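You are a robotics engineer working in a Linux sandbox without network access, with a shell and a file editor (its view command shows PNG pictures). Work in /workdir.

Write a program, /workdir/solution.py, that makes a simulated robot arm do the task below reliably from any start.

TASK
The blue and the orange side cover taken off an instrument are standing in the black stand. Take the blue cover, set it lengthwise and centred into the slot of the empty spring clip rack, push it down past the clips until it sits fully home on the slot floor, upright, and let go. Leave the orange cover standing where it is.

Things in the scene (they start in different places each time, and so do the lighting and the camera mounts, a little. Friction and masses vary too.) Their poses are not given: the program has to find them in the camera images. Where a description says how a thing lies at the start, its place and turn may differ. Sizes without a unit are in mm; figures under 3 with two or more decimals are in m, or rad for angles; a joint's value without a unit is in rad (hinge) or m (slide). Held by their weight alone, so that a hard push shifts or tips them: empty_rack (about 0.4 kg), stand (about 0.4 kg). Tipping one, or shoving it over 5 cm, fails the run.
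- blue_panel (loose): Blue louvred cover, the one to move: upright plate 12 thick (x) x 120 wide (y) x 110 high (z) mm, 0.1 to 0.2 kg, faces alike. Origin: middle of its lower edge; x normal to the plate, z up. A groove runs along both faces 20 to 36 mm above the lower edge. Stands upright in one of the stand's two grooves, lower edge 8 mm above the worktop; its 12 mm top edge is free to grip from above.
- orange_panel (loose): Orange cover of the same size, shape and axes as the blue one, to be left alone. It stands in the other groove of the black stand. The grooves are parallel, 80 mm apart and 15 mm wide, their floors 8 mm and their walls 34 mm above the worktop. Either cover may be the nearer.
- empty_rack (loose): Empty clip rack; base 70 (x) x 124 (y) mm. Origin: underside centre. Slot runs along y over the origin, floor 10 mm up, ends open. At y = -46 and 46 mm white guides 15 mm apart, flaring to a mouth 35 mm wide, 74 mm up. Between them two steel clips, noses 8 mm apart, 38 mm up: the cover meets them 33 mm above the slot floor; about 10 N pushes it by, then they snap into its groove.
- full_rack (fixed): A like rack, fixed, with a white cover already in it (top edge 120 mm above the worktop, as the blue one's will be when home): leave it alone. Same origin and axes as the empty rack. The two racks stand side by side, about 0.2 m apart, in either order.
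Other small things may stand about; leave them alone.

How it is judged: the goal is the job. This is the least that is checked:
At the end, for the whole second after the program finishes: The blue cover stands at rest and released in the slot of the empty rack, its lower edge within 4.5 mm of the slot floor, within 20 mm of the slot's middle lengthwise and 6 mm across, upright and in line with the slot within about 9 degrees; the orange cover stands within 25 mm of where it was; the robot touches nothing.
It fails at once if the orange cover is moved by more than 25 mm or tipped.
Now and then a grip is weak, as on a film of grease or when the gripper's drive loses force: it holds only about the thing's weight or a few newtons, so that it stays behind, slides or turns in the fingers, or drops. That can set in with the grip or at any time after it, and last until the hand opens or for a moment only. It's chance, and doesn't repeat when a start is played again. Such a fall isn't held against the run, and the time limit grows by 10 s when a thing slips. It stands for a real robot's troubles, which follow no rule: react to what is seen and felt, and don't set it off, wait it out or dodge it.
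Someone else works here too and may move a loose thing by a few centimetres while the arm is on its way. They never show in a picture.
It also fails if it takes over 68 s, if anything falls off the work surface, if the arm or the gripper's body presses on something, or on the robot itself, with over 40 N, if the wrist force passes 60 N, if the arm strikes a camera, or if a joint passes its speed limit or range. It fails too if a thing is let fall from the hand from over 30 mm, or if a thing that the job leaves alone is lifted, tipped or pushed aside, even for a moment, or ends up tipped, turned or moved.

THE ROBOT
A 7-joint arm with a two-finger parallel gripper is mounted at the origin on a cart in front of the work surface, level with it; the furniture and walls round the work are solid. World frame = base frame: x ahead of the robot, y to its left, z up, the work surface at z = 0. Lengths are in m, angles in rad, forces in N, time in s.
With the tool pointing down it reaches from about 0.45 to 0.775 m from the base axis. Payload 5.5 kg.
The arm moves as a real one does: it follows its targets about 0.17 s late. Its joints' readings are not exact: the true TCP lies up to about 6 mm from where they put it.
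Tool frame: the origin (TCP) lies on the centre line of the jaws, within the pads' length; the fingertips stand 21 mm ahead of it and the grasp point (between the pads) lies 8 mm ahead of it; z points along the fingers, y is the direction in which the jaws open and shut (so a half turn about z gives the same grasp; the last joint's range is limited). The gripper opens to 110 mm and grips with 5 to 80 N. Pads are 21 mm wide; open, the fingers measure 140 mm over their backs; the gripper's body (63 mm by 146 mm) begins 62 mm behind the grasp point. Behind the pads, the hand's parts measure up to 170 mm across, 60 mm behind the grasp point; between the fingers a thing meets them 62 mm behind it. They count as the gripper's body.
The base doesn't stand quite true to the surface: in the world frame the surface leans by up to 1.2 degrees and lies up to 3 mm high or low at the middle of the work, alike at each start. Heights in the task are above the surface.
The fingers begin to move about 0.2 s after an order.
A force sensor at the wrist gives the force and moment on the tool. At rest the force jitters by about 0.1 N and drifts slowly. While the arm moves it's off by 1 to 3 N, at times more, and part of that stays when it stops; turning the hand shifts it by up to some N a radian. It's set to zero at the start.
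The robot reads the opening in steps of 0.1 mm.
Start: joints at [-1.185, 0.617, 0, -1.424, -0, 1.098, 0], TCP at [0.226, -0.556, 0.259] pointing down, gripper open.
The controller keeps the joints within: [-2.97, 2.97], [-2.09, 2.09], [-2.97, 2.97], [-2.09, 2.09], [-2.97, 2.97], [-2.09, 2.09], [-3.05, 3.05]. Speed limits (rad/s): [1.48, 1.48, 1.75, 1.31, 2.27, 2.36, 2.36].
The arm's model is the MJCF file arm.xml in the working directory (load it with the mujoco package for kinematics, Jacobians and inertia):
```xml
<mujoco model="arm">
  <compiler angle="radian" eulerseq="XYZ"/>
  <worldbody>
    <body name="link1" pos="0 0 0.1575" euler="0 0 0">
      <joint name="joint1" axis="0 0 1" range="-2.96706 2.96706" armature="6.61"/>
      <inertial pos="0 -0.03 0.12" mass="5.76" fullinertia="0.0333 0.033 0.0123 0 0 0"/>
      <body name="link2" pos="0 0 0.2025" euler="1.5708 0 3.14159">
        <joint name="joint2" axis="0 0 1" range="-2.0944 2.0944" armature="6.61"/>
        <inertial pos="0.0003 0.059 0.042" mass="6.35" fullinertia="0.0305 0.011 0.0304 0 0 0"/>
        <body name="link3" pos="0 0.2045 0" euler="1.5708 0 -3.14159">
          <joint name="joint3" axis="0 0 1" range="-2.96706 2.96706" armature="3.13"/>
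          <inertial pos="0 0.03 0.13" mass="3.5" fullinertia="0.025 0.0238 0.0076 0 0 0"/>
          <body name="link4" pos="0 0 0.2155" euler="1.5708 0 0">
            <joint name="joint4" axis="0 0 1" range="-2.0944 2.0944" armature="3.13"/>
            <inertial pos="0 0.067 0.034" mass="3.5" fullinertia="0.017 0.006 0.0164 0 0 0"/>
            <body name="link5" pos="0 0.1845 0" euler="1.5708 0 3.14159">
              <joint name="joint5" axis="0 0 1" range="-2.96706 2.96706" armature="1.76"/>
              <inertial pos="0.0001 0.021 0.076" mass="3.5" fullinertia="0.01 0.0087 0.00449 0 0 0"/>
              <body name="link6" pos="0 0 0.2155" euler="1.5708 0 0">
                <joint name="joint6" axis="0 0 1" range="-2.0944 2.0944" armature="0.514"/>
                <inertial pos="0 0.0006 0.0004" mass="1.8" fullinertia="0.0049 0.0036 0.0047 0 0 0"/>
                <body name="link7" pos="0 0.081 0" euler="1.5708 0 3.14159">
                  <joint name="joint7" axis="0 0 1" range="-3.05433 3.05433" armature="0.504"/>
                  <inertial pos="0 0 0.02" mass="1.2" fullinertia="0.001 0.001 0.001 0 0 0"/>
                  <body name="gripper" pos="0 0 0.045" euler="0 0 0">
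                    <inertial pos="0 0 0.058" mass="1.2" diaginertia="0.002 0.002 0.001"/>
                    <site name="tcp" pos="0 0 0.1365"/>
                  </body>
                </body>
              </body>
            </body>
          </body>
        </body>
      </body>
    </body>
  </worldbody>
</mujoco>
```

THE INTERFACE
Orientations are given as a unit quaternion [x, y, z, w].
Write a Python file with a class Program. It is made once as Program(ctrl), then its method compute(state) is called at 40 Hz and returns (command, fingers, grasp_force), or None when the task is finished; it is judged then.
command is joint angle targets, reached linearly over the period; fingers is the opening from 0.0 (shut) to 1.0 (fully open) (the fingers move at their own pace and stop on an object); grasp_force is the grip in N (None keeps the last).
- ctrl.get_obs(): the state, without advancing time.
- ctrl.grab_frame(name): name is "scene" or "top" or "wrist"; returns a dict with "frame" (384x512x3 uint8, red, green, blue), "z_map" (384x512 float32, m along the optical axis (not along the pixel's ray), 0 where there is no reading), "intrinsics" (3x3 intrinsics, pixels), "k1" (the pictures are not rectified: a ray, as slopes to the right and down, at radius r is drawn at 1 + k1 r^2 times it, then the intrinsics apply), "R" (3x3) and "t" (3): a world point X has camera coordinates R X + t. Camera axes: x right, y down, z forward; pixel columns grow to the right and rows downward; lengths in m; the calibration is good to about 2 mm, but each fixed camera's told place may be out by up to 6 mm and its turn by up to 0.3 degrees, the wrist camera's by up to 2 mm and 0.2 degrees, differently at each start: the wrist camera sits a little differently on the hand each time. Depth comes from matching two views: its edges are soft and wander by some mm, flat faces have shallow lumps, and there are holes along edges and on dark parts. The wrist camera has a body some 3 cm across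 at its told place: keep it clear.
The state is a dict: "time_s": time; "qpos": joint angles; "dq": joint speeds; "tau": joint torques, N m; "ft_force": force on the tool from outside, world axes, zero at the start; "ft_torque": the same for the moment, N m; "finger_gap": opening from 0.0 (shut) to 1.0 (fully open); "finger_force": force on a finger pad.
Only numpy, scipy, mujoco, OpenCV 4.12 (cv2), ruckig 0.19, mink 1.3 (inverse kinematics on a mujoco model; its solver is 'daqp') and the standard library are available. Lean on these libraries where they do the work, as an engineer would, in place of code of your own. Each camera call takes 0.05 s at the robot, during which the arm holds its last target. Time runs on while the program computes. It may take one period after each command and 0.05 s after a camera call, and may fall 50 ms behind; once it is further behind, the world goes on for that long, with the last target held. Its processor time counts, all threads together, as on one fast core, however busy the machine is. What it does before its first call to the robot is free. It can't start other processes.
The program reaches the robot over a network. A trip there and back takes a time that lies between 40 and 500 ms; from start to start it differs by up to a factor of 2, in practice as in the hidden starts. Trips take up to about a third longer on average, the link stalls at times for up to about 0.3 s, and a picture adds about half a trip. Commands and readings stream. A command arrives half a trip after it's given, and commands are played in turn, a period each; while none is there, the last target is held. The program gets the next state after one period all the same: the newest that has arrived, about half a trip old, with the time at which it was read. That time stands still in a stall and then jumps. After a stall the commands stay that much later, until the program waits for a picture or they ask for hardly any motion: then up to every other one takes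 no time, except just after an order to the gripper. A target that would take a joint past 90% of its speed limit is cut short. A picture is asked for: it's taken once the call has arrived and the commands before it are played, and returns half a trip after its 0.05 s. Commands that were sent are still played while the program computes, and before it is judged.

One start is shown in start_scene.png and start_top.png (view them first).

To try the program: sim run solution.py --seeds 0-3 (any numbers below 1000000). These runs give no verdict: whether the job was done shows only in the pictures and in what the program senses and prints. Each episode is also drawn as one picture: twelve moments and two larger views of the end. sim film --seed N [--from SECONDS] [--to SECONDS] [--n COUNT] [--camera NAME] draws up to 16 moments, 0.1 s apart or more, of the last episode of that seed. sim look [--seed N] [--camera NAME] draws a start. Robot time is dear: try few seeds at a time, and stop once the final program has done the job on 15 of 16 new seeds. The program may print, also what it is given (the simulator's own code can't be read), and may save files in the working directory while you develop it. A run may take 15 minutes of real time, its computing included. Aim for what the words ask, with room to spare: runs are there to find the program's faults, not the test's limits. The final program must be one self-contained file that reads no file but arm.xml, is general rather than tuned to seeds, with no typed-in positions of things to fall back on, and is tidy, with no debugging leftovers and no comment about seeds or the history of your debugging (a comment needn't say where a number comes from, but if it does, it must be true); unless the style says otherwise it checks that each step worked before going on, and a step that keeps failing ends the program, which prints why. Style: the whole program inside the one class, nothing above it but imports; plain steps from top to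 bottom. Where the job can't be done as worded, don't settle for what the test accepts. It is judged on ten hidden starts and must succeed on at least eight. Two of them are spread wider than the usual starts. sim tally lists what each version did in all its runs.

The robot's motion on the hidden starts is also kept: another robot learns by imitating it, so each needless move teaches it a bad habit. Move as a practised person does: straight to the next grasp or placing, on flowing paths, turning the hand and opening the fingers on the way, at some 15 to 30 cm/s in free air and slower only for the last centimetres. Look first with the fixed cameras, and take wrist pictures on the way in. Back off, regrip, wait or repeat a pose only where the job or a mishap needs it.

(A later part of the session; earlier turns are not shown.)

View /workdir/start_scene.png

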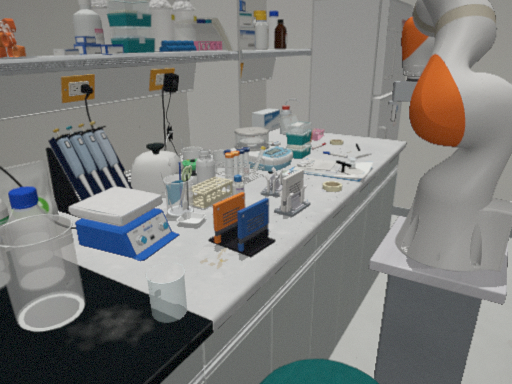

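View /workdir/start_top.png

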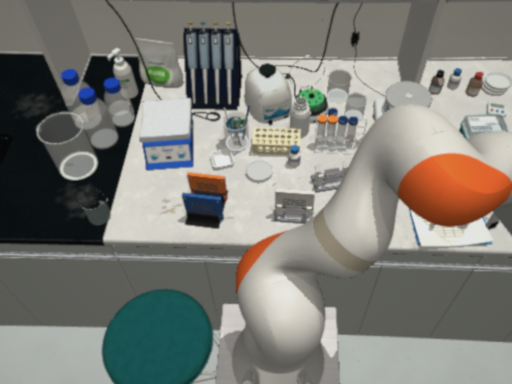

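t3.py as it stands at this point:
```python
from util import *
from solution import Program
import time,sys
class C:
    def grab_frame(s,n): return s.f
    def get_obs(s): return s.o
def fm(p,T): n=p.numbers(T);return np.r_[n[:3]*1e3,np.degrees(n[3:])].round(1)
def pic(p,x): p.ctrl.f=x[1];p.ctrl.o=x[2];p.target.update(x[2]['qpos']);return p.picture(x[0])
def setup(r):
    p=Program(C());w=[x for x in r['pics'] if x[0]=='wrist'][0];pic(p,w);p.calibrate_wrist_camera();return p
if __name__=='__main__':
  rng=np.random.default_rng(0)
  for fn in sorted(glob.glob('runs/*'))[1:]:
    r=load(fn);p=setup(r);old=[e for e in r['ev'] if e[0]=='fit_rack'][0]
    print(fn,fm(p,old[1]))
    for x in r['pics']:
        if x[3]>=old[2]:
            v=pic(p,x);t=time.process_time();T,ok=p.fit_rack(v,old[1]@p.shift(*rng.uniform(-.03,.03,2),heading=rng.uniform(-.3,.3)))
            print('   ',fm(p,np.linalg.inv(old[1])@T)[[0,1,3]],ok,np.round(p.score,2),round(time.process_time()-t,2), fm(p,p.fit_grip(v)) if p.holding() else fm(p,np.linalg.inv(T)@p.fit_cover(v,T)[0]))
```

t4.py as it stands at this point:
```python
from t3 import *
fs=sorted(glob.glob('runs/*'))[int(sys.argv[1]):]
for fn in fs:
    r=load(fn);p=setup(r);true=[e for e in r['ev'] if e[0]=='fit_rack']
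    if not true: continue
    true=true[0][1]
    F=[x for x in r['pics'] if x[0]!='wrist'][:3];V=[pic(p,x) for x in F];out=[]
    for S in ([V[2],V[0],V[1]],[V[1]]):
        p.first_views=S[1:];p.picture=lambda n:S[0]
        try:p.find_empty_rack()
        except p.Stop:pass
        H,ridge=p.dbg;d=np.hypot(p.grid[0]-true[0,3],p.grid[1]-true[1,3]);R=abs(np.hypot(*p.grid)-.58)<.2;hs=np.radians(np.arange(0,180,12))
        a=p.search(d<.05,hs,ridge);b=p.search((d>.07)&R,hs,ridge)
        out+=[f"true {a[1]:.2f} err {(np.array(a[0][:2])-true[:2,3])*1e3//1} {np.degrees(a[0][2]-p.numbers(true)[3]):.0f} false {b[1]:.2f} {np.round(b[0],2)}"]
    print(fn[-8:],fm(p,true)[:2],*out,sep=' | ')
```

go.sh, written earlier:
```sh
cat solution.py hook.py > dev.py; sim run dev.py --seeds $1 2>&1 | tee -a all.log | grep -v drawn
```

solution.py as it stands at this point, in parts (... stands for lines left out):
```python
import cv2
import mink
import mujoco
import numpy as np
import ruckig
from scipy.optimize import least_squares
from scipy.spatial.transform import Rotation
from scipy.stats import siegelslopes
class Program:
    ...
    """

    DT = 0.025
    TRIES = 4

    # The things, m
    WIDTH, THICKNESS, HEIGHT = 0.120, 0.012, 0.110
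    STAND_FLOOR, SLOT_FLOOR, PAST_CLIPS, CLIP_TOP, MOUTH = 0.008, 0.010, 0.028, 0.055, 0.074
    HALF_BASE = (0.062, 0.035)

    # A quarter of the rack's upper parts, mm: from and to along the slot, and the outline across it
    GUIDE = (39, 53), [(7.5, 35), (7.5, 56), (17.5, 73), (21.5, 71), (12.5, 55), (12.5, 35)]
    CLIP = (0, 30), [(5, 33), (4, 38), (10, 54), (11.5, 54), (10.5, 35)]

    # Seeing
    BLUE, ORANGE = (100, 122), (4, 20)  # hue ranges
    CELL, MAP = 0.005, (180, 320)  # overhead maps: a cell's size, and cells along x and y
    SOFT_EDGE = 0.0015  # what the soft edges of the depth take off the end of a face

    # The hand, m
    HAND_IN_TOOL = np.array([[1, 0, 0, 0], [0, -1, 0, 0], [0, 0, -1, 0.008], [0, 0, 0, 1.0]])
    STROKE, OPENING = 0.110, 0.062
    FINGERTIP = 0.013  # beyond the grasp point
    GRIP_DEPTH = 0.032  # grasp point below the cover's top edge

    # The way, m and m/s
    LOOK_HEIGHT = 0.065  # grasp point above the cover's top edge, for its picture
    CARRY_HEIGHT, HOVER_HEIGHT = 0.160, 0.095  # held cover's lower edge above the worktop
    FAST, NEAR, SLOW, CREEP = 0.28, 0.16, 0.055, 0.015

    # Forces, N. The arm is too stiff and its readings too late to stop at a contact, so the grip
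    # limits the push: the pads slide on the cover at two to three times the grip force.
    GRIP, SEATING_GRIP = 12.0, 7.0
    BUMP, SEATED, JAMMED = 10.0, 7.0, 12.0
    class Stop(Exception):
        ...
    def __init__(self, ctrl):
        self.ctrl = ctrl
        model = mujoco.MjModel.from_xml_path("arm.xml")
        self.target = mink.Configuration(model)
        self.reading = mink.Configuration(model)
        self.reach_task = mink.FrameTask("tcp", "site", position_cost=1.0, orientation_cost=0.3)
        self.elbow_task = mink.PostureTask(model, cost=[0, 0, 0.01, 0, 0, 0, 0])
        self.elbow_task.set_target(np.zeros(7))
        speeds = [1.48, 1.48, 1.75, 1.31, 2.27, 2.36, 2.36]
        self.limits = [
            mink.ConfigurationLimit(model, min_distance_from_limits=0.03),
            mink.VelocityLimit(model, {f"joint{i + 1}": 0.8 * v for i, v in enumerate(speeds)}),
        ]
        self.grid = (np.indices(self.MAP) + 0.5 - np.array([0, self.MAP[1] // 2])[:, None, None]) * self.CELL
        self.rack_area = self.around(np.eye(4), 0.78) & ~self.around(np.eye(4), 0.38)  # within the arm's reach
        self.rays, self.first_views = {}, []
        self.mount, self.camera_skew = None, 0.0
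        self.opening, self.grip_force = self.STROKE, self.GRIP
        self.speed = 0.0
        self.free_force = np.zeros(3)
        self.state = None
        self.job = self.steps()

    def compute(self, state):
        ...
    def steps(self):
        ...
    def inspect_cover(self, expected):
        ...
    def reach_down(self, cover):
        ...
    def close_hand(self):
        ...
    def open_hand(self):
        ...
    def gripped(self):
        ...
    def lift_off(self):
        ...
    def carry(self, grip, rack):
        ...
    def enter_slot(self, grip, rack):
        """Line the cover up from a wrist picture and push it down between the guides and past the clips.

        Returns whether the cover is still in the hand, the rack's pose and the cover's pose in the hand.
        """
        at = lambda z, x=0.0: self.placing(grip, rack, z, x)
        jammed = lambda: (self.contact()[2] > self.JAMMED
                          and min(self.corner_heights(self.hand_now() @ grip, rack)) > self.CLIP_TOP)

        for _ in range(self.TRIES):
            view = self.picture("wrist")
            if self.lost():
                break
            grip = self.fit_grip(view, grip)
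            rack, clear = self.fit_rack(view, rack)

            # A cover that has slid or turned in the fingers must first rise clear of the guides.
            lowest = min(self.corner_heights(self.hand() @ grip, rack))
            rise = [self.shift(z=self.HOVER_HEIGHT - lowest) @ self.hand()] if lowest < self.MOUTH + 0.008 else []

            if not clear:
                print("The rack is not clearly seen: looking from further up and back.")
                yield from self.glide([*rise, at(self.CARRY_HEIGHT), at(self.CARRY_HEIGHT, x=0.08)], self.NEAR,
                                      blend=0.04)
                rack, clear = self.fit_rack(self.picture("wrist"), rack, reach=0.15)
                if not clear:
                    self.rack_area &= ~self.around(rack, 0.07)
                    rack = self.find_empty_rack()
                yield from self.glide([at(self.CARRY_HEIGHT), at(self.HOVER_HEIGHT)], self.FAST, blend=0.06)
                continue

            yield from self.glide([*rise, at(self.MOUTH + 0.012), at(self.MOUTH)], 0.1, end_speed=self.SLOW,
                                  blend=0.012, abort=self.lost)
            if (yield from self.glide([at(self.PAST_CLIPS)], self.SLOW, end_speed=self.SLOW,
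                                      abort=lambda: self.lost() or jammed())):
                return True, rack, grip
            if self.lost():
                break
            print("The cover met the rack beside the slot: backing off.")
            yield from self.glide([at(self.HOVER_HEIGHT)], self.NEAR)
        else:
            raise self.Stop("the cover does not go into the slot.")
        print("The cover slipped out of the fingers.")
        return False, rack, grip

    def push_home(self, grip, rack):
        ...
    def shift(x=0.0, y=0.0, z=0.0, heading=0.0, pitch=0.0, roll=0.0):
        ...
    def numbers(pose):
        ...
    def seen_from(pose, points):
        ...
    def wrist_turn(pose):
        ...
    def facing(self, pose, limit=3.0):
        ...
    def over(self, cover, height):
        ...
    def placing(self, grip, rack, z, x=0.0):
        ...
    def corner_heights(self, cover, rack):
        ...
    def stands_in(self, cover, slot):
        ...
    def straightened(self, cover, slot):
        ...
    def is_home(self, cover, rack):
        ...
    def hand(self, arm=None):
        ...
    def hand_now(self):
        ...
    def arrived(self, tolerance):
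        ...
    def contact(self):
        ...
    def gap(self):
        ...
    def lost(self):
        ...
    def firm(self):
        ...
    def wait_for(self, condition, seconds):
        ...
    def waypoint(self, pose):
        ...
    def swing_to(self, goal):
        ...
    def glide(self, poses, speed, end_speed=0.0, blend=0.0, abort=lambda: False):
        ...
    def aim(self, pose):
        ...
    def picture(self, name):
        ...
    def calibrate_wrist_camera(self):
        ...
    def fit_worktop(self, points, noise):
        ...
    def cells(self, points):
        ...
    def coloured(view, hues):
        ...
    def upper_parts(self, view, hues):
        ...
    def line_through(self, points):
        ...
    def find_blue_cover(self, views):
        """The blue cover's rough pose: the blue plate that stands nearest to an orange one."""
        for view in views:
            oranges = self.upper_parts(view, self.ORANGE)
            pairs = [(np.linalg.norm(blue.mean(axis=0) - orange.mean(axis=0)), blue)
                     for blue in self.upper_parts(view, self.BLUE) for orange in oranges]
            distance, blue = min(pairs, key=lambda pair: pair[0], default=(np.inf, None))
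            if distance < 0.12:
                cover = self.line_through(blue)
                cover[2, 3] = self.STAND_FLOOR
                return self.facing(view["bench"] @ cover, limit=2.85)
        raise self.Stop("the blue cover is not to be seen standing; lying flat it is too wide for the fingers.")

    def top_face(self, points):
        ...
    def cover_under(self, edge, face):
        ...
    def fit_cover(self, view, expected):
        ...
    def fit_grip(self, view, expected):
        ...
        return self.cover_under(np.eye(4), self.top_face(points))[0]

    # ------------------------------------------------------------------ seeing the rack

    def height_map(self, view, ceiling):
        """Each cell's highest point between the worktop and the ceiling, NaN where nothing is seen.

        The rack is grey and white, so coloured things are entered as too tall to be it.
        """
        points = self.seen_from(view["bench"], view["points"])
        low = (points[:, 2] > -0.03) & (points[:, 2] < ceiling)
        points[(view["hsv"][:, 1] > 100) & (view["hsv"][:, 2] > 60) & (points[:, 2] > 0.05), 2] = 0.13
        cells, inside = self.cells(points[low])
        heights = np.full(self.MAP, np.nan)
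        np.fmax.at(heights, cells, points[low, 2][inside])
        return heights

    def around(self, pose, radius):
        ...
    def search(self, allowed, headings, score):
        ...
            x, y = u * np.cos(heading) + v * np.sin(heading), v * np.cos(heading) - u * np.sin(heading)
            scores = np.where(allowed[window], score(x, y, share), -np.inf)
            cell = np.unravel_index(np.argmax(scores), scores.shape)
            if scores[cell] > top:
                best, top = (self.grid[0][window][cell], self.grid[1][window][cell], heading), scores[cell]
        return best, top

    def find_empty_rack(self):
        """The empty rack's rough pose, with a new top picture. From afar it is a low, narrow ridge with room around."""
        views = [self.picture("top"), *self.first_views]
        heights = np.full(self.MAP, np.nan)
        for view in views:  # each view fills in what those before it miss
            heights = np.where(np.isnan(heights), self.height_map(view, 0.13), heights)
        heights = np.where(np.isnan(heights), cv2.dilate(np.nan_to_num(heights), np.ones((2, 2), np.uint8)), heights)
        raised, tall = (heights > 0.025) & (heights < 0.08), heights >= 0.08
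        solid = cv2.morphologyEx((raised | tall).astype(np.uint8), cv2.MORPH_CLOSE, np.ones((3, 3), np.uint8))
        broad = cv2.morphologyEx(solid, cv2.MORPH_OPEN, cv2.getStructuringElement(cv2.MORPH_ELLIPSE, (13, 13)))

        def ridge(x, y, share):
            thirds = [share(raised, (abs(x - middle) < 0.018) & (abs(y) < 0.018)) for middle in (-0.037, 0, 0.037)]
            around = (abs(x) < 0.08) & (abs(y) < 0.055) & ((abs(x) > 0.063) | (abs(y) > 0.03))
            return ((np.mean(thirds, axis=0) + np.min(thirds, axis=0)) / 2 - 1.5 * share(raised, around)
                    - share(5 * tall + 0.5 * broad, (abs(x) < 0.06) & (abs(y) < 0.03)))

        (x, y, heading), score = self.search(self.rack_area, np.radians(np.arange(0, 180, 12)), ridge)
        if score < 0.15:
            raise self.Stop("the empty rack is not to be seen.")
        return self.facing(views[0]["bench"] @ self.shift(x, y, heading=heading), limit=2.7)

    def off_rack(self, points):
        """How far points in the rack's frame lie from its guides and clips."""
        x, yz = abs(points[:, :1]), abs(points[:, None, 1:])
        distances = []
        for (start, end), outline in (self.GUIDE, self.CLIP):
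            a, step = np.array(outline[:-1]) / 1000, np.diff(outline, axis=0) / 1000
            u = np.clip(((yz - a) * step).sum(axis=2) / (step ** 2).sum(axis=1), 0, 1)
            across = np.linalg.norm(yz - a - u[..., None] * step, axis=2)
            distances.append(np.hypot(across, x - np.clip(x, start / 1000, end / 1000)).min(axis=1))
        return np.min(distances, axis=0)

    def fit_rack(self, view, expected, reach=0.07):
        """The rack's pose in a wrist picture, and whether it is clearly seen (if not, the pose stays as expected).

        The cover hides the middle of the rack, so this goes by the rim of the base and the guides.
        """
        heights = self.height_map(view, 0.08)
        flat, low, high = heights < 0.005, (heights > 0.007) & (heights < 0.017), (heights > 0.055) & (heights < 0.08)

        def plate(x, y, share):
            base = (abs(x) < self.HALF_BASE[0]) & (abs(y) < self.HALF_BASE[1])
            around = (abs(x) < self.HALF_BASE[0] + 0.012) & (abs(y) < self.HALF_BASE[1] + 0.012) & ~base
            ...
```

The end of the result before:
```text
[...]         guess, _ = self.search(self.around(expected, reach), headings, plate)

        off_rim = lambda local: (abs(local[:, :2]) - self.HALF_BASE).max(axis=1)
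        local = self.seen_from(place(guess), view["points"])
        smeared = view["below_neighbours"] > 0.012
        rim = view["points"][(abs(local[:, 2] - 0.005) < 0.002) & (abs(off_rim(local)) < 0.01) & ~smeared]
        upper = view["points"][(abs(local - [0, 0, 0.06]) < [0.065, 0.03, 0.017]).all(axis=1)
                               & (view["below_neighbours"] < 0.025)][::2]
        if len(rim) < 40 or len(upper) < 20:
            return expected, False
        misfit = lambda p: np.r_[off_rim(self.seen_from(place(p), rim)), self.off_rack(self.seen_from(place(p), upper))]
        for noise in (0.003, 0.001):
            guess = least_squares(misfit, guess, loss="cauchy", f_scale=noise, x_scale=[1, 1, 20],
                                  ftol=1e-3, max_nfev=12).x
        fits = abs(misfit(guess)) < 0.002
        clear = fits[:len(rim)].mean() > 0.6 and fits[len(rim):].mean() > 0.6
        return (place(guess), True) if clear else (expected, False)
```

```bash
cd /workdir; python - <<'E'
s=open('solution.py').read()
def rep(a,b):
    global s
    assert s.count(a)==1,(a,s.count(a));s=s.replace(a,b)
rep("STAND_FLOOR, SLOT_FLOOR, PAST_CLIPS, CLIP_TOP, MOUTH = 0.008, 0.010, 0.028, 0.055, 0.074","STAND_FLOOR, SLOT_FLOOR, CLIP_TOP, MOUTH = 0.008, 0.010, 0.055, 0.074  # above the worktop")
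rep("CARRY_HEIGHT, HOVER_HEIGHT = 0.160, 0.095","CARRY_HEIGHT, HOVER_HEIGHT, PAST_CLIPS = 0.160, 0.095, 0.028")
rep("the blue cover is not to be seen standing; lying flat it is too wide for the fingers.","the blue cover is not seen standing (if it lies flat, it is too wide for the fingers).")
rep("HALF_BASE = (0.062, 0.035)","HALF_BASE = (0.062, 0.035)  # the rack's base, along and across the slot")
open('solution.py','w').write(s)
E
sim run solution.py --seeds 100-107 | tee final.log
```

```text
seed 100: ran (16.16 s, 0.41 s of it while the program computed)
  peaks (forces smoothed over 0.04 s; joint_speed as a share of its limit): {'wrist_N': 19.29, 'joint_speed': 0.44}
  printed:
    The cover is 0.6 mm along the slot, -0.2 mm across, 0.3 mm up.
    Done: the blue cover is home in the rack.
seed 101: ran (17.02 s, 0.42 s of it while the program computed)
  peaks (forces smoothed over 0.04 s; joint_speed as a share of its limit): {'wrist_N': 16.84, 'joint_speed': 0.4}
  printed:
    The cover is 0.3 mm along the slot, 0.0 mm across, 0.2 mm up.
    Done: the blue cover is home in the rack.
seed 102: ran (15.87 s, 0.44 s of it while the program computed)
  peaks (forces smoothed over 0.04 s; joint_speed as a share of its limit): {'wrist_N': 25.44, 'joint_speed': 0.54}; upsets: ['empty_rack was moved 26 mm at 3.9 s']
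  printed:
    The cover is 0.3 mm along the slot, 1.0 mm across, -0.2 mm up.
    Done: the blue cover is home in the rack.
seed 103: ran (15.33 s, 0.44 s of it while the program computed)
  peaks (forces smoothed over 0.04 s; joint_speed as a share of its limit): {'wrist_N': 25.98, 'joint_speed': 0.41}; upsets: ['empty_rack was moved 18 mm at 3.4 s']
  printed:
    The cover is 0.6 mm along the slot, 0.1 mm across, 0.0 mm up.
    Done: the blue cover is home in the rack.
seed 104: ran (16.14 s, 0.41 s of it while the program computed)
  peaks (forces smoothed over 0.04 s; joint_speed as a share of its limit): {'wrist_N': 23.32, 'joint_speed': 0.42}
  printed:
    The cover is 1.3 mm along the slot, -0.1 mm across, 0.4 mm up.
    Done: the blue cover is home in the rack.
seed 105: ran (21.62 s, 0.39 s of it while the program computed)
  peaks (forces smoothed over 0.04 s; joint_speed as a share of its limit): {'wrist_N': 17.17, 'joint_speed': 0.4}; upsets: ['empty_rack was moved 29 mm at 4.5 s']
  printed:
    The cover slipped out of the fingers.
    The blue cover is not home yet.
    The cover is 1.2 mm along the slot, 0.1 mm across, 0.1 mm up.
    Done: the blue cover is home in the rack.
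seed 106: ran (22.82 s, 0.77 s of it while the program computed)
  peaks (forces smoothed over 0.04 s; joint_speed as a share of its limit): {'wrist_N': 26.19, 'joint_speed': 0.52}
  printed:
    The rack is not clearly seen: looking from further up and back.
    The cover is 0.3 mm along the slot, -0.1 mm across, 0.2 mm up.
    Done: the blue cover is home in the rack.
seed 107: ran (15.16 s, 0.41 s of it while the program computed)
  peaks (forces smoothed over 0.04 s; joint_speed as a share of its limit): {'wrist_N': 17.98, 'joint_speed': 0.41}
  printed:
    The cover is 0.8 mm along the slot, -0.2 mm across, -0.2 mm up.
    Done: the blue cover is home in the rack.
seed 100 drawn, picture: /workdir/pics/film_53_100.png
seed 101 drawn, picture: /workdir/pics/film_53_101.png
seed 102 drawn, picture: /workdir/pics/film_53_102.png
seed 103 drawn, picture: /workdir/pics/film_53_103.png
seed 104 drawn, picture: /workdir/pics/film_53_104.png
seed 105 drawn, picture: /workdir/pics/film_53_105.png
seed 106 drawn, picture: /workdir/pics/film_53_106.png
seed 107 drawn, picture: /workdir/pics/film_53_107.png
8 run
```

View /workdir/pics/film_53_106.png

```bash
cd /workdir; sh go.sh 106; python - <<'E'
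from t3 import *
r=load(sorted(glob.glob('runs/*'))[-1]);ims=[[],[]]
for n,f,o,k in [r['pics'][i] for i in (0,1,4,5)]:
    P,ok=cloud(f);ims[0].append(f['frame'][...,::-1]);ims[1].append(hmap(P[...,2],-.02,.14,ok))
cv2.imwrite('pics/a.png',np.vstack([np.hstack(i) for i in ims]))
E
```

View /workdir/pics/a.png

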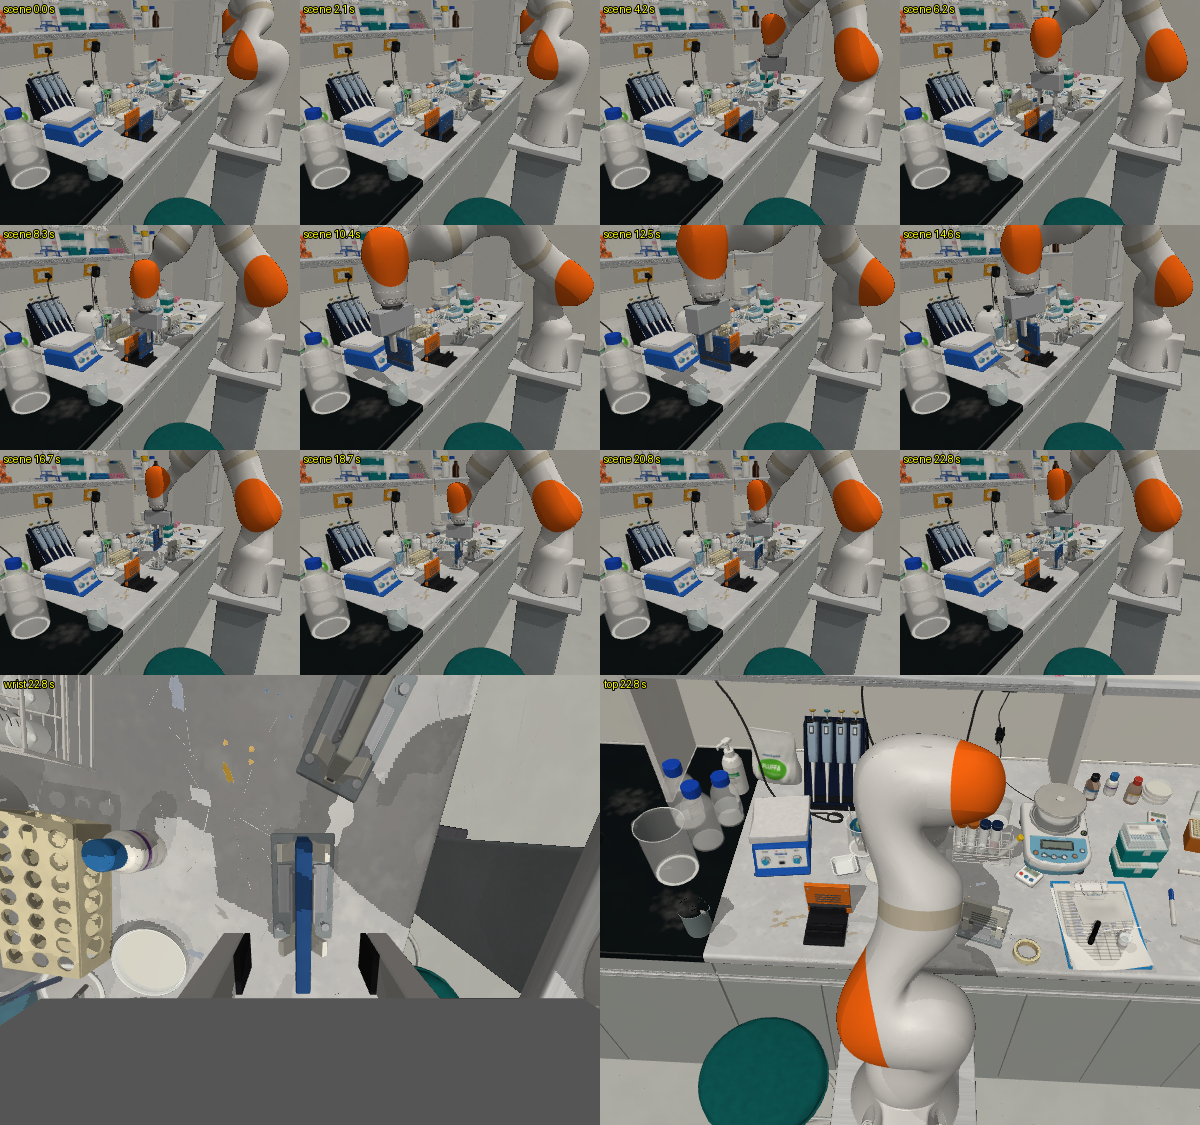

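```text
seed 106: ran (23.16 s, 0.8 s of it while the program computed)
  peaks (forces smoothed over 0.04 s; joint_speed as a share of its limit): {'wrist_N': 26.23, 'joint_speed': 0.52}
  printed:
       runs/1799223272_2553.pkl
      [0.8] find_blue_cover [423.9, 225.1, 6.9, 91.5, 0.8, 0.0]  
      [5.7] fit_cover [433.4, 232.1, 8.0, 90.3, 0.5, -0.6] True 
      [7.1] find_empty_rack [432.5, 567.4, -5.4, 180.0, 0.0, 0.8]  0
      [10.8] fit_grip [0.3, 0.0, -78.0, 0.0, -0.1, 0.0]  
      [10.8] fit_rack [432.5, 567.4, -5.4, 180.0, 0.0, 0.8] False 0
    The rack is not clearly seen: looking from further up and back.
      [12.6] fit_rack [432.5, 567.4, -5.4, 180.0, 0.0, 0.8] False 0
      [13.2] find_empty_rack [492.5, -22.5, 2.7, 96.0, 0.7, -0.1]  0
      [17.1] fit_grip [0.5, 0.0, -76.8, 0.0, -0.1, 0.0]  
      [17.1] fit_rack [492.5, -20.3, 3.0, 99.1, 0.7, -0.6] True 0
    The slot floor was not felt: the grip may have given way.
      [21.6] fit_cover [493.2, -19.9, 13.1, 99.1, 0.7, -0.6] True 
      [21.6] fit_rack [492.9, -20.1, 3.0, 99.0, 0.7, -0.6] True 0
    The cover is 0.0 mm along the slot, -0.4 mm across, 0.2 mm up.
    Done: the blue cover is home in the rack.
1 run
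```

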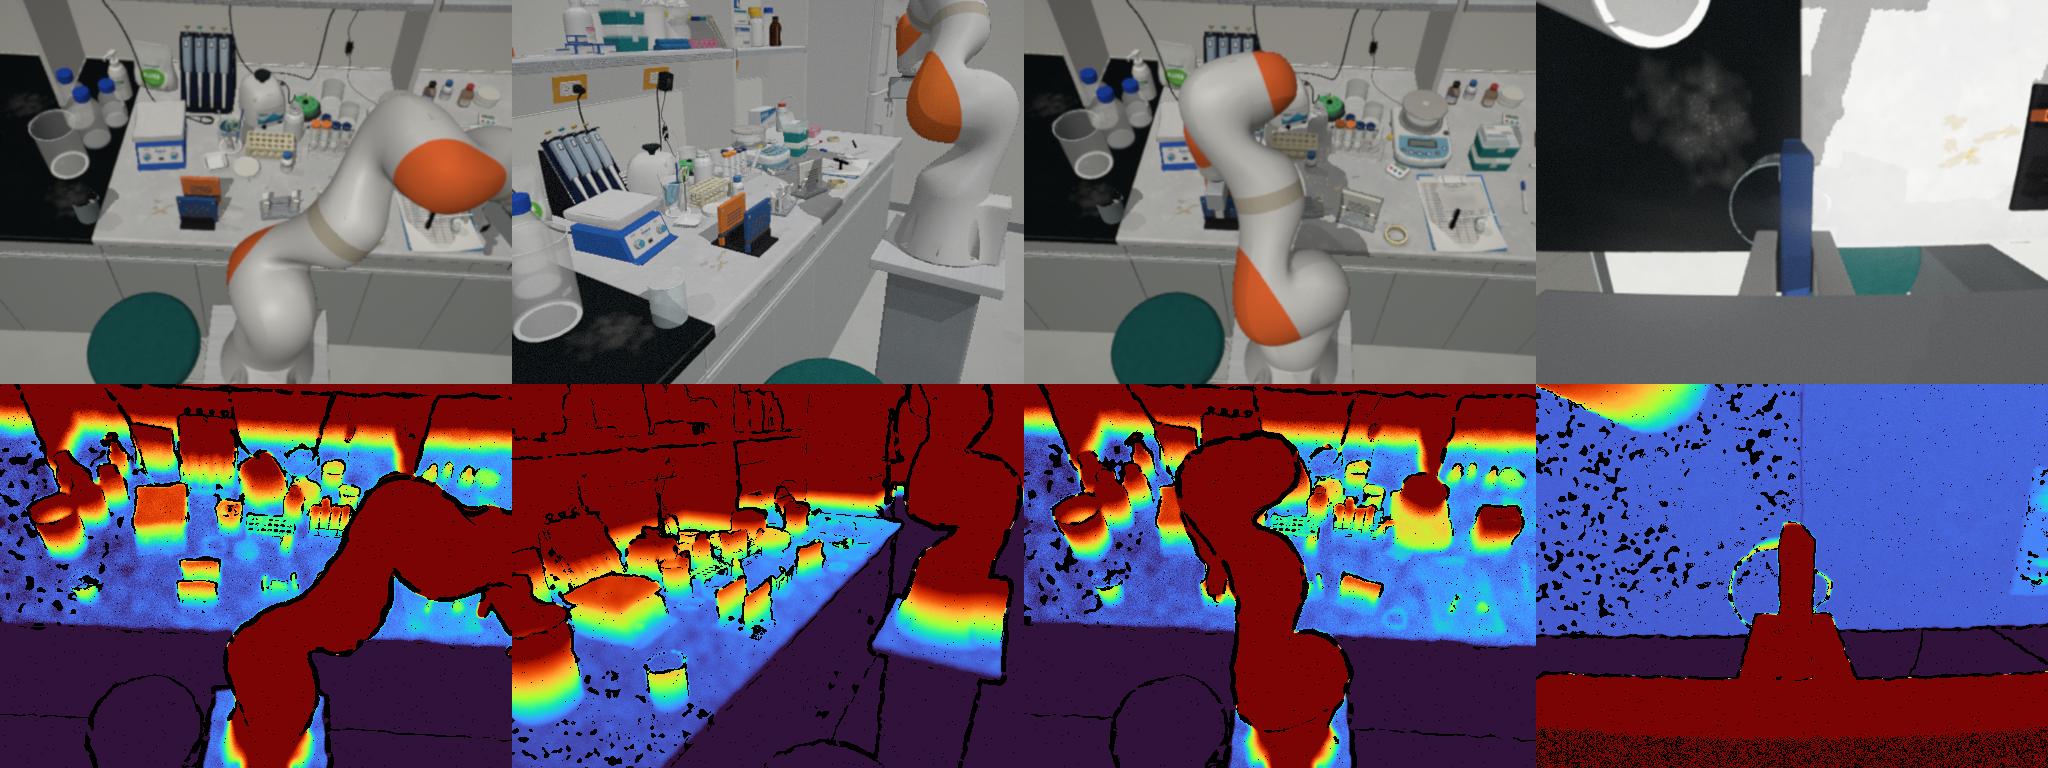

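```bash
cd /workdir; cat > t8.py <<'E'
from t3 import *
r=load(sorted(glob.glob('runs/*'))[-1]);p=setup(r)
F=[x for x in r['pics'] if x[0]!='wrist'][:3];V=[pic(p,x) for x in F]
Hs=[p.height_map(v,.13) for v in (V[2],V[0],V[1])];H=Hs[0]
for h in Hs[1:]:H=np.where(np.isnan(H),h,H)
ims=[cv2.resize(hmap(np.nan_to_num(h[65:165,80:290]),0,.13,~np.isnan(h[65:165,80:290]))[::-1,::-1],None,fx=4,fy=4,interpolation=0) for h in Hs+[H]]
cv2.imwrite('pics/a.png',np.vstack([np.hstack(ims[:2]),np.hstack(ims[2:])]))
E
python t8.py
```

View /workdir/pics/a.png

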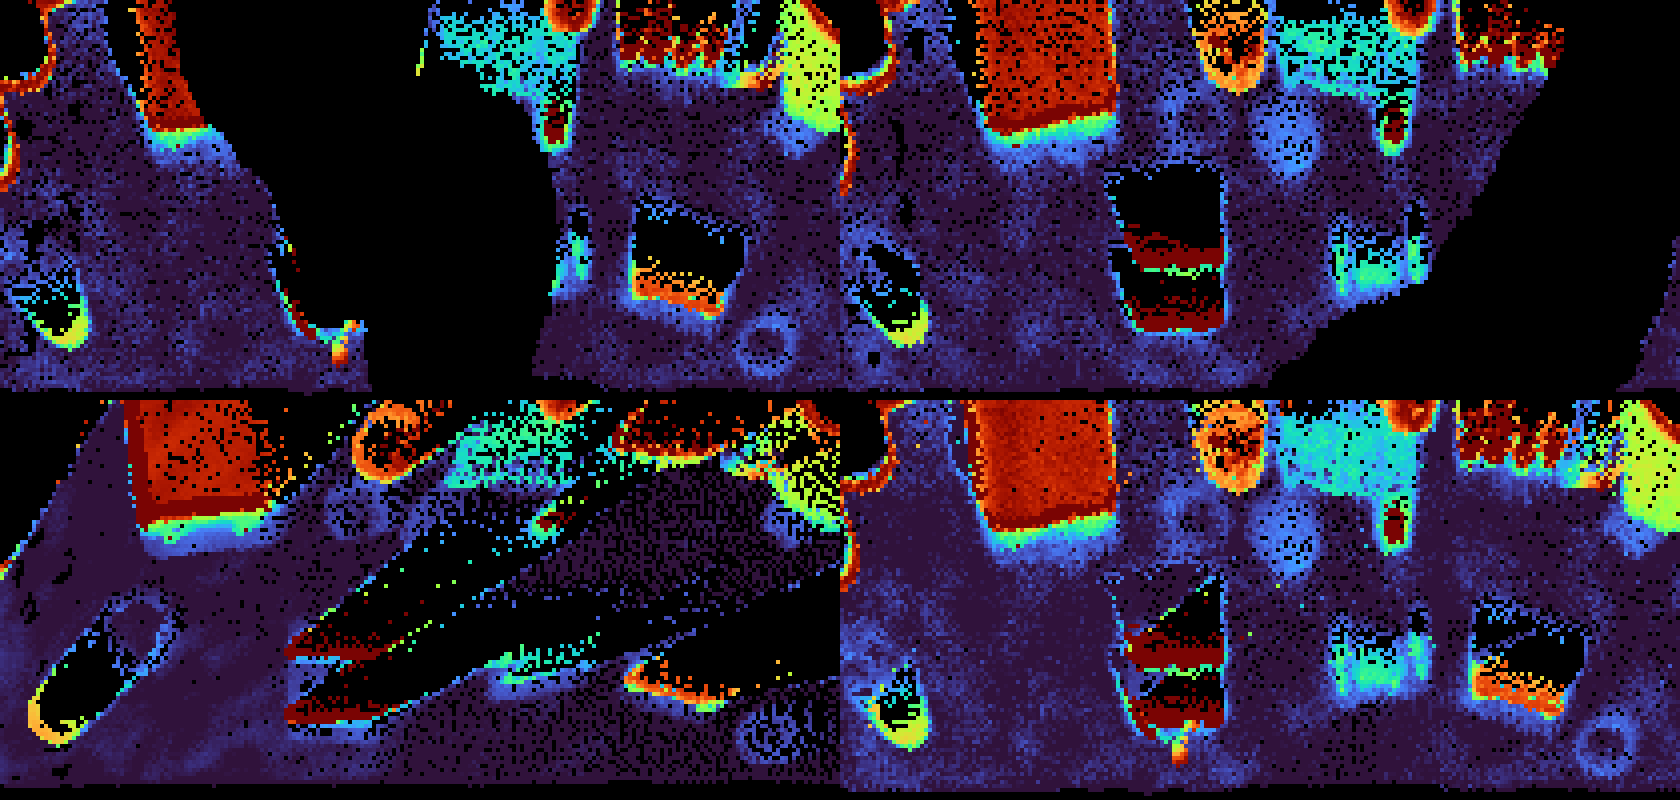

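```bash
cd /workdir; python - <<'E'
s=open('solution.py').read()
a=s.index("    def find_empty_rack");b=s.index("    def off_rack")
s=s[:a]+'''    def find_empty_rack(self):
        """The empty rack's rough pose, from a new top picture and the first views.

        From afar it is a low, narrow ridge with room around it, about 0.2 m from the white cover.
        """
        views = [self.picture("top"), *self.first_views]
        heights = np.full(self.MAP, np.nan)
        for view in views:  # each view fills in what those before it miss
            heights = np.where(np.isnan(heights), self.height_map(view, self.TOO_TALL), heights)
        heights = np.where(np.isnan(heights), cv2.dilate(np.nan_to_num(heights), np.ones((2, 2), np.uint8)), heights)
        raised, tall = heights > 0.025, heights > 0.072
        white_top = (heights > 0.09) & (heights < self.TOO_TALL)
        solid = cv2.morphologyEx(raised.astype(np.uint8), cv2.MORPH_CLOSE, np.ones((3, 3), np.uint8))
        broad = cv2.morphologyEx(solid, cv2.MORPH_OPEN, cv2.getStructuringElement(cv2.MORPH_ELLIPSE, (15, 15)))

        def ridge(marks, x, y, share):
            thirds = [share(marks, (abs(x - middle) < 0.018) & (abs(y) < 0.018)) for middle in (-0.037, 0, 0.037)]
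            return (np.mean(thirds, axis=0) + np.min(thirds, axis=0)) / 2

        def surround(x, y):
            return (abs(x) < 0.08) & (abs(y) < 0.055) & ((abs(x) > 0.063) | (abs(y) > 0.03))

        def full_rack(x, y, share):
            return ridge(white_top, x, y, share) - 1.5 * share(tall, surround(x, y))

        def empty_rack(x, y, share):
            return (ridge(raised & ~tall, x, y, share) - share(raised, surround(x, y))
                    - share(4 * tall + 0.5 * broad + 0.3 * ~beside, (abs(x) < 0.06) & (abs(y) < 0.03)))

        headings = np.radians(np.arange(0, 180, 12))
        (x, y, _), score = self.search(self.in_reach, headings, full_rack)
        beside = self.around(self.shift(x, y), 0.33) if score > 0.25 else self.in_reach
        self.dbg=(x,y,score,empty_rack,full_rack)
        (x, y, heading), score = self.search(self.in_reach & ~self.ruled_out, headings, empty_rack)
        if score < 0.1:
            raise self.Stop("the empty rack is not to be seen.")
        return self.facing(views[0]["bench"] @ self.shift(x, y, heading=heading), limit=2.7)

'''+s[b:]
def rep(a,b):
    global s
    assert s.count(a)==1,(a,s.count(a));s=s.replace(a,b)
rep("        self.rack_area = self.around(np.eye(4), 0.78) & ~self.around(np.eye(4), 0.38)  # within the arm's reach\n",
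"        self.in_reach = self.around(np.eye(4), 0.78) & ~self.around(np.eye(4), 0.38)\n        self.ruled_out = np.zeros(self.MAP, bool)\n")
rep("self.rack_area &= ~self.around(rack, 0.07)","self.ruled_out |= self.around(rack, 0.07)")
rep("> 0.05), 2] = 0.13","> 0.05), 2] = self.TOO_TALL")
rep("    SOFT_EDGE =","    TOO_TALL = 0.135  # above everything in the racks\n    SOFT_EDGE =")
rep("The rack is grey and white, so coloured things are entered as too tall to be it.","The racks are grey and white, so coloured things are entered as too tall to be one.")
open('solution.py','w').write(s)
E
cat > t4.py <<'E'
from t3 import *
seen=[]
for fn in sorted(glob.glob('old/*')+glob.glob('runs/*'),key=lambda f:f.split('/')[1])[1:]:
    r=load(fn);true=[e for e in r['ev'] if e[0]=='fit_rack']
    if not true: continue
    true=true[-1][1];F=[x for x in r['pics'] if x[0]!='wrist'][:3];key=round(F[0][1]['t'][0],6)
    if key in seen: continue
    seen.append(key);p=setup(r);V=[pic(p,x) for x in F];out=[]
    for S in ([V[2],V[0],V[1]],):
        p.first_views=S[1:];p.picture=lambda n:S[0];t=time.process_time()
        try:p.find_empty_rack()
        except p.Stop:pass
        t=time.process_time()-t
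        x,y,sc,ridge,full=p.dbg;d=np.hypot(p.grid[0]-true[0,3],p.grid[1]-true[1,3]);R=p.in_reach;hs=np.radians(np.arange(0,180,12))
        a=p.search(d<.05,hs,ridge);b=p.search((d>.07)&R,hs,ridge);w=p.search(R&~p.around(p.shift(x,y),.08),hs,full)
        out+=[f"white {sc:.2f} (2nd {w[1]:.2f}) d {np.hypot(x-true[0,3],y-true[1,3]):.2f} | true {a[1]:.2f} err {(np.array(a[0][:2])-true[:2,3])*1e3//1} {np.degrees(a[0][2]-p.numbers(true)[3]):.0f} false {b[1]:.2f} {np.round(b[0],2)} {t:.2f}s"]
    print(fn[-8:],fm(p,true)[:2],*out,sep=' | ')
E
export OMP_NUM_THREADS=1 OPENBLAS_NUM_THREADS=1 OPENCV_FOR_THREADS_NUM=1; python t4.py
```

```text
1574.pkl | [ 442.3 -168.4] | white 0.75 (2nd 0.34) d 0.17 | true 0.82 err [ 10. -10.] 3 false 0.16 [ 0.48 -0.23  0.  ] 0.38s
1575.pkl | [479.4  60.7] | white 0.70 (2nd 0.35) d 0.24 | true 0.80 err [3. 6.] -3 false 0.10 [0.76 0.07 0.  ] 0.39s
1580.pkl | [ 562.9 -275.9] | white 0.72 (2nd 0.26) d 0.24 | true 0.81 err [14. -2.] -2 false 0.10 [ 0.61 -0.33  2.51] 0.36s
1581.pkl | [596.4 -48.7] | white 0.65 (2nd 0.21) d 0.19 | true 0.67 err [ 21. -14.] -22 false 0.33 [ 0.45 -0.49  2.51] 0.37s
1636.pkl | [ 632.9 -265.8] | white 0.79 (2nd 0.22) d 0.18 | true 0.80 err [-6. -7.] -1 false 0.07 [0.64 0.17 1.47] 0.38s
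1639.pkl | [545.3 -67.4] | white 0.75 (2nd 0.37) d 0.22 | true 0.68 err [ 7. -1.] 11 false 0.28 [ 0.46 -0.49  2.93] 0.38s
1655.pkl | [ 520.  -129.6] | white 0.81 (2nd 0.15) d 0.24 | true 0.70 err [ 7. -8.] -1 false 0.28 [0.62 0.1  1.47] 0.38s
1658.pkl | [ 618.9 -288.5] | white 0.70 (2nd 0.22) d 0.31 | true 0.52 err [3. 5.] -3 false 0.07 [ 0.59 -0.22  2.09] 0.39s
1923.pkl | [ 622.2 -148.5] | white 0.67 (2nd 0.05) d 0.14 | true 0.66 err [35. 10.] 1 false 0.20 [ 0.68 -0.11  1.05] 0.38s
1924.pkl | [ 634.3 -172.6] | white 0.77 (2nd 0.35) d 0.20 | true 0.63 err [ -2. -25.] 4 false 0.19 [ 0.64 -0.24  1.68] 0.38s
1925.pkl | [ 630.6 -234.6] | white 0.78 (2nd 0.37) d 0.23 | true 0.74 err [ 6. -3.] -4 false 0.04 [ 0.53 -0.09  1.26] 0.38s
1954.pkl | [ 413.  -288.7] | white 0.78 (2nd 0.33) d 0.23 | true 0.82 err [-1. -9.] -0 false 0.08 [ 0.72 -0.    1.47] 0.36s
1957.pkl | [ 436.8 -186.2] | white 0.70 (2nd 0.28) d 0.24 | true 0.82 err [10. -7.] -5 false 0.09 [ 0.44 -0.26  1.47] 0.38s
1960.pkl | [ 514.9 -314.4] | white 0.89 (2nd 0.24) d 0.22 | true 0.76 err [12.  1.] 5 false 0.14 [ 0.58 -0.08  1.88] 0.37s
1963.pkl | [524.4 -12. ] | white 0.75 (2nd 0.34) d 0.17 | true 0.77 err [13.  9.] 5 false 0.12 [0.77 0.08 0.  ] 0.36s
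2553.pkl | [492.9 -20.1] | white 0.86 (2nd 0.35) d 0.18 | true 0.68 err [-1. -3.] -3 false 0.26 [ 0.44 -0.49  2.93] 0.37s
```

```bash
cd /workdir; sed -i '/self.dbg=/d; s/self.shift(x, y), 0.33) if score > 0.25/self.shift(x, y), 0.35) if score > 0.45/' solution.py; grep -n "dbg\|self.score" solution.py; awk 'length>120{print FNR}' solution.py; sim run solution.py --seeds 200-207 | tee final2.log | grep -v drawn
```

```text
seed 200: ran (16.87 s, 0.56 s of it while the program computed)
  peaks (forces smoothed over 0.04 s; joint_speed as a share of its limit): {'wrist_N': 16.03, 'joint_speed': 0.4}
  printed:
    The cover is 0.7 mm along the slot, -0.1 mm across, -0.0 mm up.
    Done: the blue cover is home in the rack.
seed 201: ran (16.1 s, 0.57 s of it while the program computed)
  peaks (forces smoothed over 0.04 s; joint_speed as a share of its limit): {'wrist_N': 18.46, 'joint_speed': 0.4}
  printed:
    The cover is 0.7 mm along the slot, 0.5 mm across, -0.1 mm up.
    Done: the blue cover is home in the rack.
seed 202: ran (17.24 s, 0.56 s of it while the program computed)
  peaks (forces smoothed over 0.04 s; joint_speed as a share of its limit): {'wrist_N': 18.42, 'joint_speed': 0.4}
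  printed:
    The cover is 0.6 mm along the slot, 0.0 mm across, 0.2 mm up.
    Done: the blue cover is home in the rack.
seed 203: ran (16.43 s, 0.56 s of it while the program computed)
  peaks (forces smoothed over 0.04 s; joint_speed as a share of its limit): {'wrist_N': 17.25, 'joint_speed': 0.42}; upsets: ['empty_rack was moved 23 mm at 9.8 s']
  printed:
    The cover is 0.5 mm along the slot, -0.2 mm across, -0.6 mm up.
    Done: the blue cover is home in the rack.
seed 204: ran (16.17 s, 0.57 s of it while the program computed)
  peaks (forces smoothed over 0.04 s; joint_speed as a share of its limit): {'wrist_N': 16.5, 'joint_speed': 0.4}
  printed:
    The cover is 1.0 mm along the slot, -0.1 mm across, -0.2 mm up.
    Done: the blue cover is home in the rack.
seed 205: ran (17.85 s, 0.57 s of it while the program computed)
  peaks (forces smoothed over 0.04 s; joint_speed as a share of its limit): {'wrist_N': 16.57, 'joint_speed': 0.42}; upsets: ['empty_rack was moved 21 mm at 4.2 s']
  printed:
    The cover is 0.6 mm along the slot, -0.1 mm across, -0.1 mm up.
    Done: the blue cover is home in the rack.
seed 206: ran (14.57 s, 0.57 s of it while the program computed)
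  peaks (forces smoothed over 0.04 s; joint_speed as a share of its limit): {'wrist_N': 24.33, 'joint_speed': 0.43}; upsets: ['empty_rack was moved 22 mm at 3.6 s']
  printed:
    The cover is 1.0 mm along the slot, 0.6 mm across, -0.2 mm up.
    Done: the blue cover is home in the rack.
seed 207: ran (16.67 s, 0.57 s of it while the program computed)
  peaks (forces smoothed over 0.04 s; joint_speed as a share of its limit): {'wrist_N': 17.91, 'joint_speed': 0.4}; upsets: ['empty_rack was moved 16 mm at 2.5 s']
  printed:
    The cover is 0.9 mm along the slot, -0.3 mm across, -0.4 mm up.
    Done: the blue cover is home in the rack.
8 run
```

```bash
cd /workdir; sim run solution.py --seeds 208-215 | tee -a final2.log | grep -v drawn; sim tally; ls -t pics | head -16; python - <<'E'
import cv2,glob,numpy as np
ims=[cv2.imread(glob.glob(f'pics/film_*_{s}.png')[-1]) for s in range(200,216)]
w=[cv2.resize(i[745:1015,190:420],(184,216)) for i in ims];t=[cv2.resize(i[820:990,720:1060],(368,184)) for i in ims]
cv2.imwrite('pics/a.png',np.vstack([np.hstack(w[:8]),np.hstack(w[8:])]+[np.hstack(t[k:k+4]) for k in range(0,16,4)]))
E
```

View /workdir/pics/a.png

```text
seed 208: ran (16.3 s, 0.62 s of it while the program computed)
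  peaks (forces smoothed over 0.04 s; joint_speed as a share of its limit): {'wrist_N': 20.1, 'joint_speed': 0.4}
  printed:
    The cover is -0.9 mm along the slot, -0.4 mm across, 0.1 mm up.
    Done: the blue cover is home in the rack.
seed 209: ran (18.06 s, 0.57 s of it while the program computed)
  peaks (forces smoothed over 0.04 s; joint_speed as a share of its limit): {'wrist_N': 17.61, 'joint_speed': 0.39}
  printed:
    The cover is 0.5 mm along the slot, -0.0 mm across, -0.1 mm up.
    Done: the blue cover is home in the rack.
seed 210: ran (16.74 s, 0.62 s of it while the program computed)
  peaks (forces smoothed over 0.04 s; joint_speed as a share of its limit): {'wrist_N': 21.02, 'joint_speed': 0.4}; upsets: ['empty_rack was moved 23 mm at 3.8 s']
  printed:
    The cover is -0.1 mm along the slot, -0.2 mm across, 0.0 mm up.
    Done: the blue cover is home in the rack.
seed 211: ran (16.76 s, 0.68 s of it while the program computed)
  peaks (forces smoothed over 0.04 s; joint_speed as a share of its limit): {'wrist_N': 14.9, 'joint_speed': 0.41}; upsets: ['empty_rack was moved 22 mm at 10.4 s']
  printed:
    The cover is 1.0 mm along the slot, -0.0 mm across, -0.4 mm up.
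    Done: the blue cover is home in the rack.
seed 212: ran (15.2 s, 0.57 s of it while the program computed)
  peaks (forces smoothed over 0.04 s; joint_speed as a share of its limit): {'wrist_N': 15.93, 'joint_speed': 0.4}
  printed:
    The cover is 0.8 mm along the slot, -0.1 mm across, 0.1 mm up.
    Done: the blue cover is home in the rack.
seed 213: ran (14.94 s, 0.54 s of it while the program computed)
  peaks (forces smoothed over 0.04 s; joint_speed as a share of its limit): {'wrist_N': 21.65, 'joint_speed': 0.41}
  printed:
    The cover is -0.0 mm along the slot, 0.0 mm across, 0.2 mm up.
    Done: the blue cover is home in the rack.
seed 214: ran (16.74 s, 0.51 s of it while the program computed)
  peaks (forces smoothed over 0.04 s; joint_speed as a share of its limit): {'wrist_N': 19.83, 'joint_speed': 0.4}; upsets: ['empty_rack was moved 24 mm at 3.1 s']
  printed:
    The cover is 0.8 mm along the slot, 0.6 mm across, 0.2 mm up.
    Done: the blue cover is home in the rack.
seed 215: ran (16.0 s, 0.54 s of it while the program computed)
  peaks (forces smoothed over 0.04 s; joint_speed as a share of its limit): {'wrist_N': 21.2, 'joint_speed': 0.48}; upsets: ['empty_rack was moved 25 mm at 9.2 s']
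  printed:
    The cover is 0.7 mm along the slot, 0.2 mm across, 0.2 mm up.
    Done: the blue cover is home in the rack.
8 run
versions 1-5: 29 runs
version 6, dev.py: 8 runs, on seeds 2,8-14; peak wrist force 25 N, highest fall 0 mm, largest shift of a thing to be left alone 0 mm
version 7, inj_along.py: 1 runs, on seeds 10; peak wrist force 16 N, highest fall 0 mm, largest shift of a thing to be left alone 0 mm
version 8, inj_jam.py: 1 runs, on seeds 11; peak wrist force 60 N, highest fall 0 mm, largest shift of a thing to be left alone 0 mm
version 9, inj_clips.py: 1 runs, on seeds 12; peak wrist force 5 N, highest fall 2 mm, largest shift of a thing to be left alone 0 mm
version 10, inj_false.py: 1 runs, on seeds 13; peak wrist force 22 N, highest fall 0 mm, largest shift of a thing to be left alone 0 mm
version 11, inj_flip.py: 1 runs, on seeds 14; peak wrist force 20 N, highest fall 0 mm, largest shift of a thing to be left alone 0 mm
version 12, inj_jam.py: 1 runs, on seeds 11; peak wrist force 24 N, highest fall 0 mm, largest shift of a thing to be left alone 0 mm
version 13, inj_turned.py: 1 runs, on seeds 12; peak wrist force 17 N, highest fall 0 mm, largest shift of a thing to be left alone 0 mm
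version 14, inj_flip.py: 1 runs, on seeds 10; peak wrist force 16 N, highest fall 0 mm, largest shift of a thing to be left alone 0 mm
version 15, solution.py: 8 runs, on seeds 100-107; peak wrist force 26 N, highest fall 0 mm, largest shift of a thing to be left alone 0 mm
version 16, dev.py: 1 runs, on seeds 106; peak wrist force 26 N, highest fall 0 mm, largest shift of a thing to be left alone 0 mm
version 17, solution.py as it stands: 16 runs, on seeds 200-215; peak wrist force 24 N, highest fall 0 mm, largest shift of a thing to be left alone 0 mm
film_70_215.png
film_70_214.png
film_70_213.png
film_70_212.png
film_70_211.png
film_70_210.png
film_70_209.png
film_70_208.png
film_62_207.png
film_62_206.png
film_62_205.png
film_62_204.png
film_62_203.png
film_62_202.png
film_62_201.png
film_62_200.png
```

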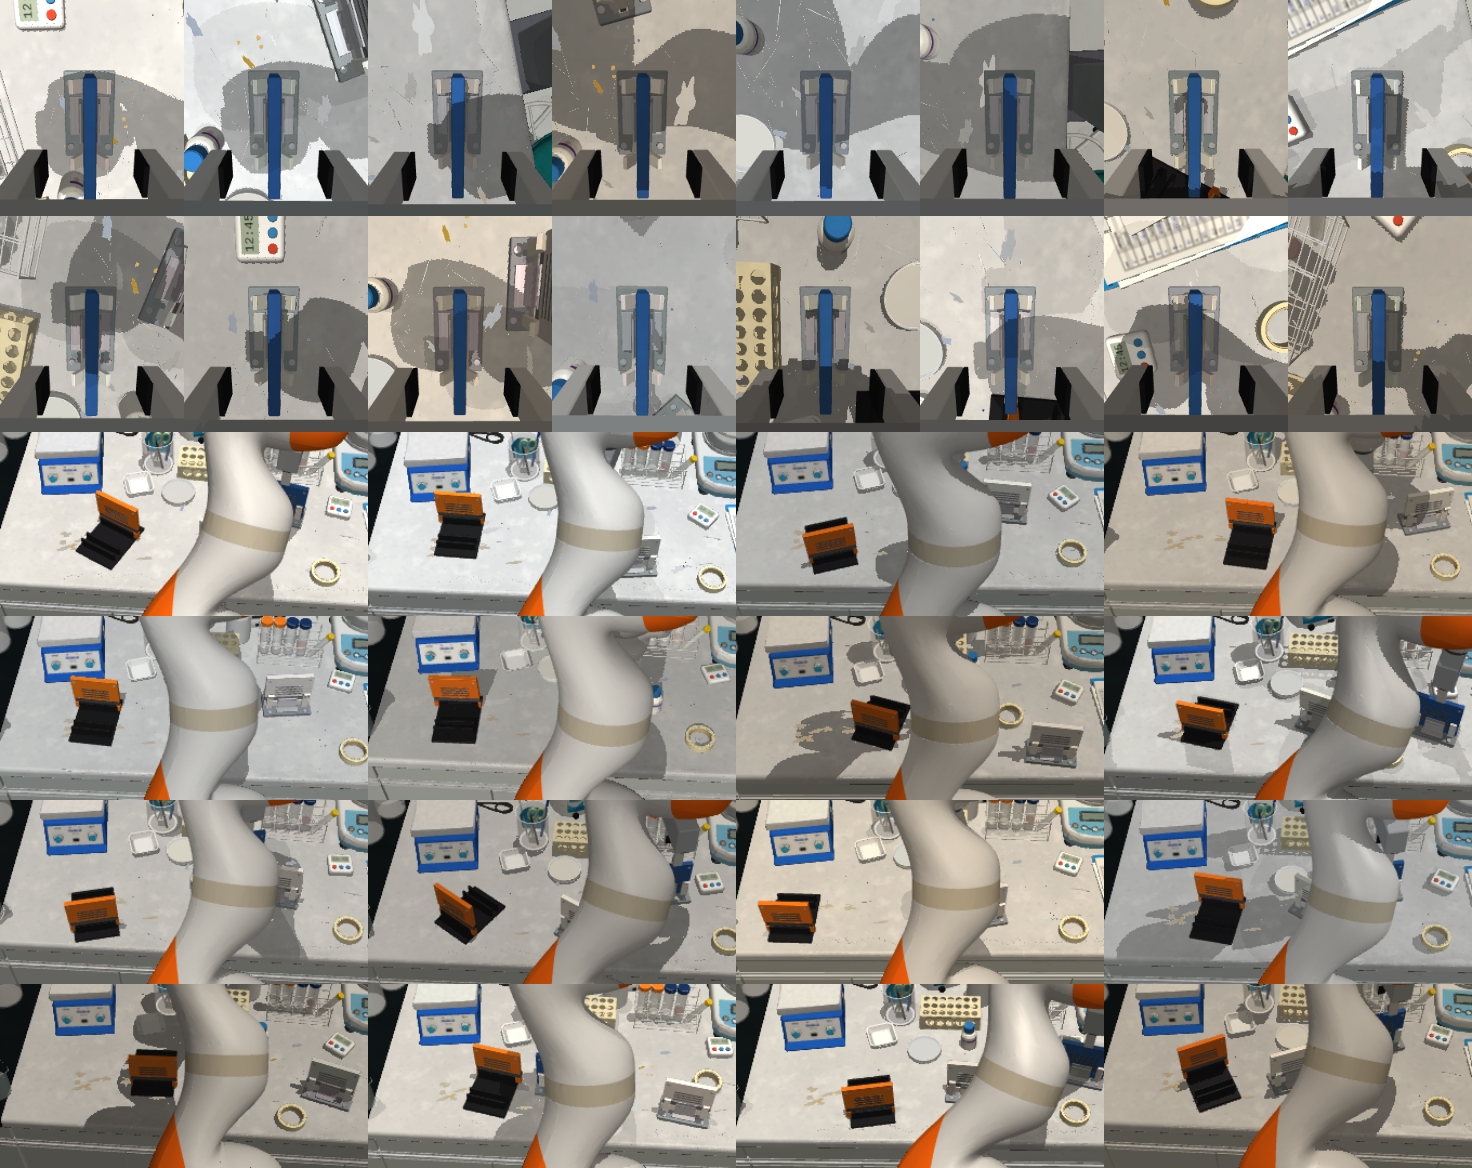

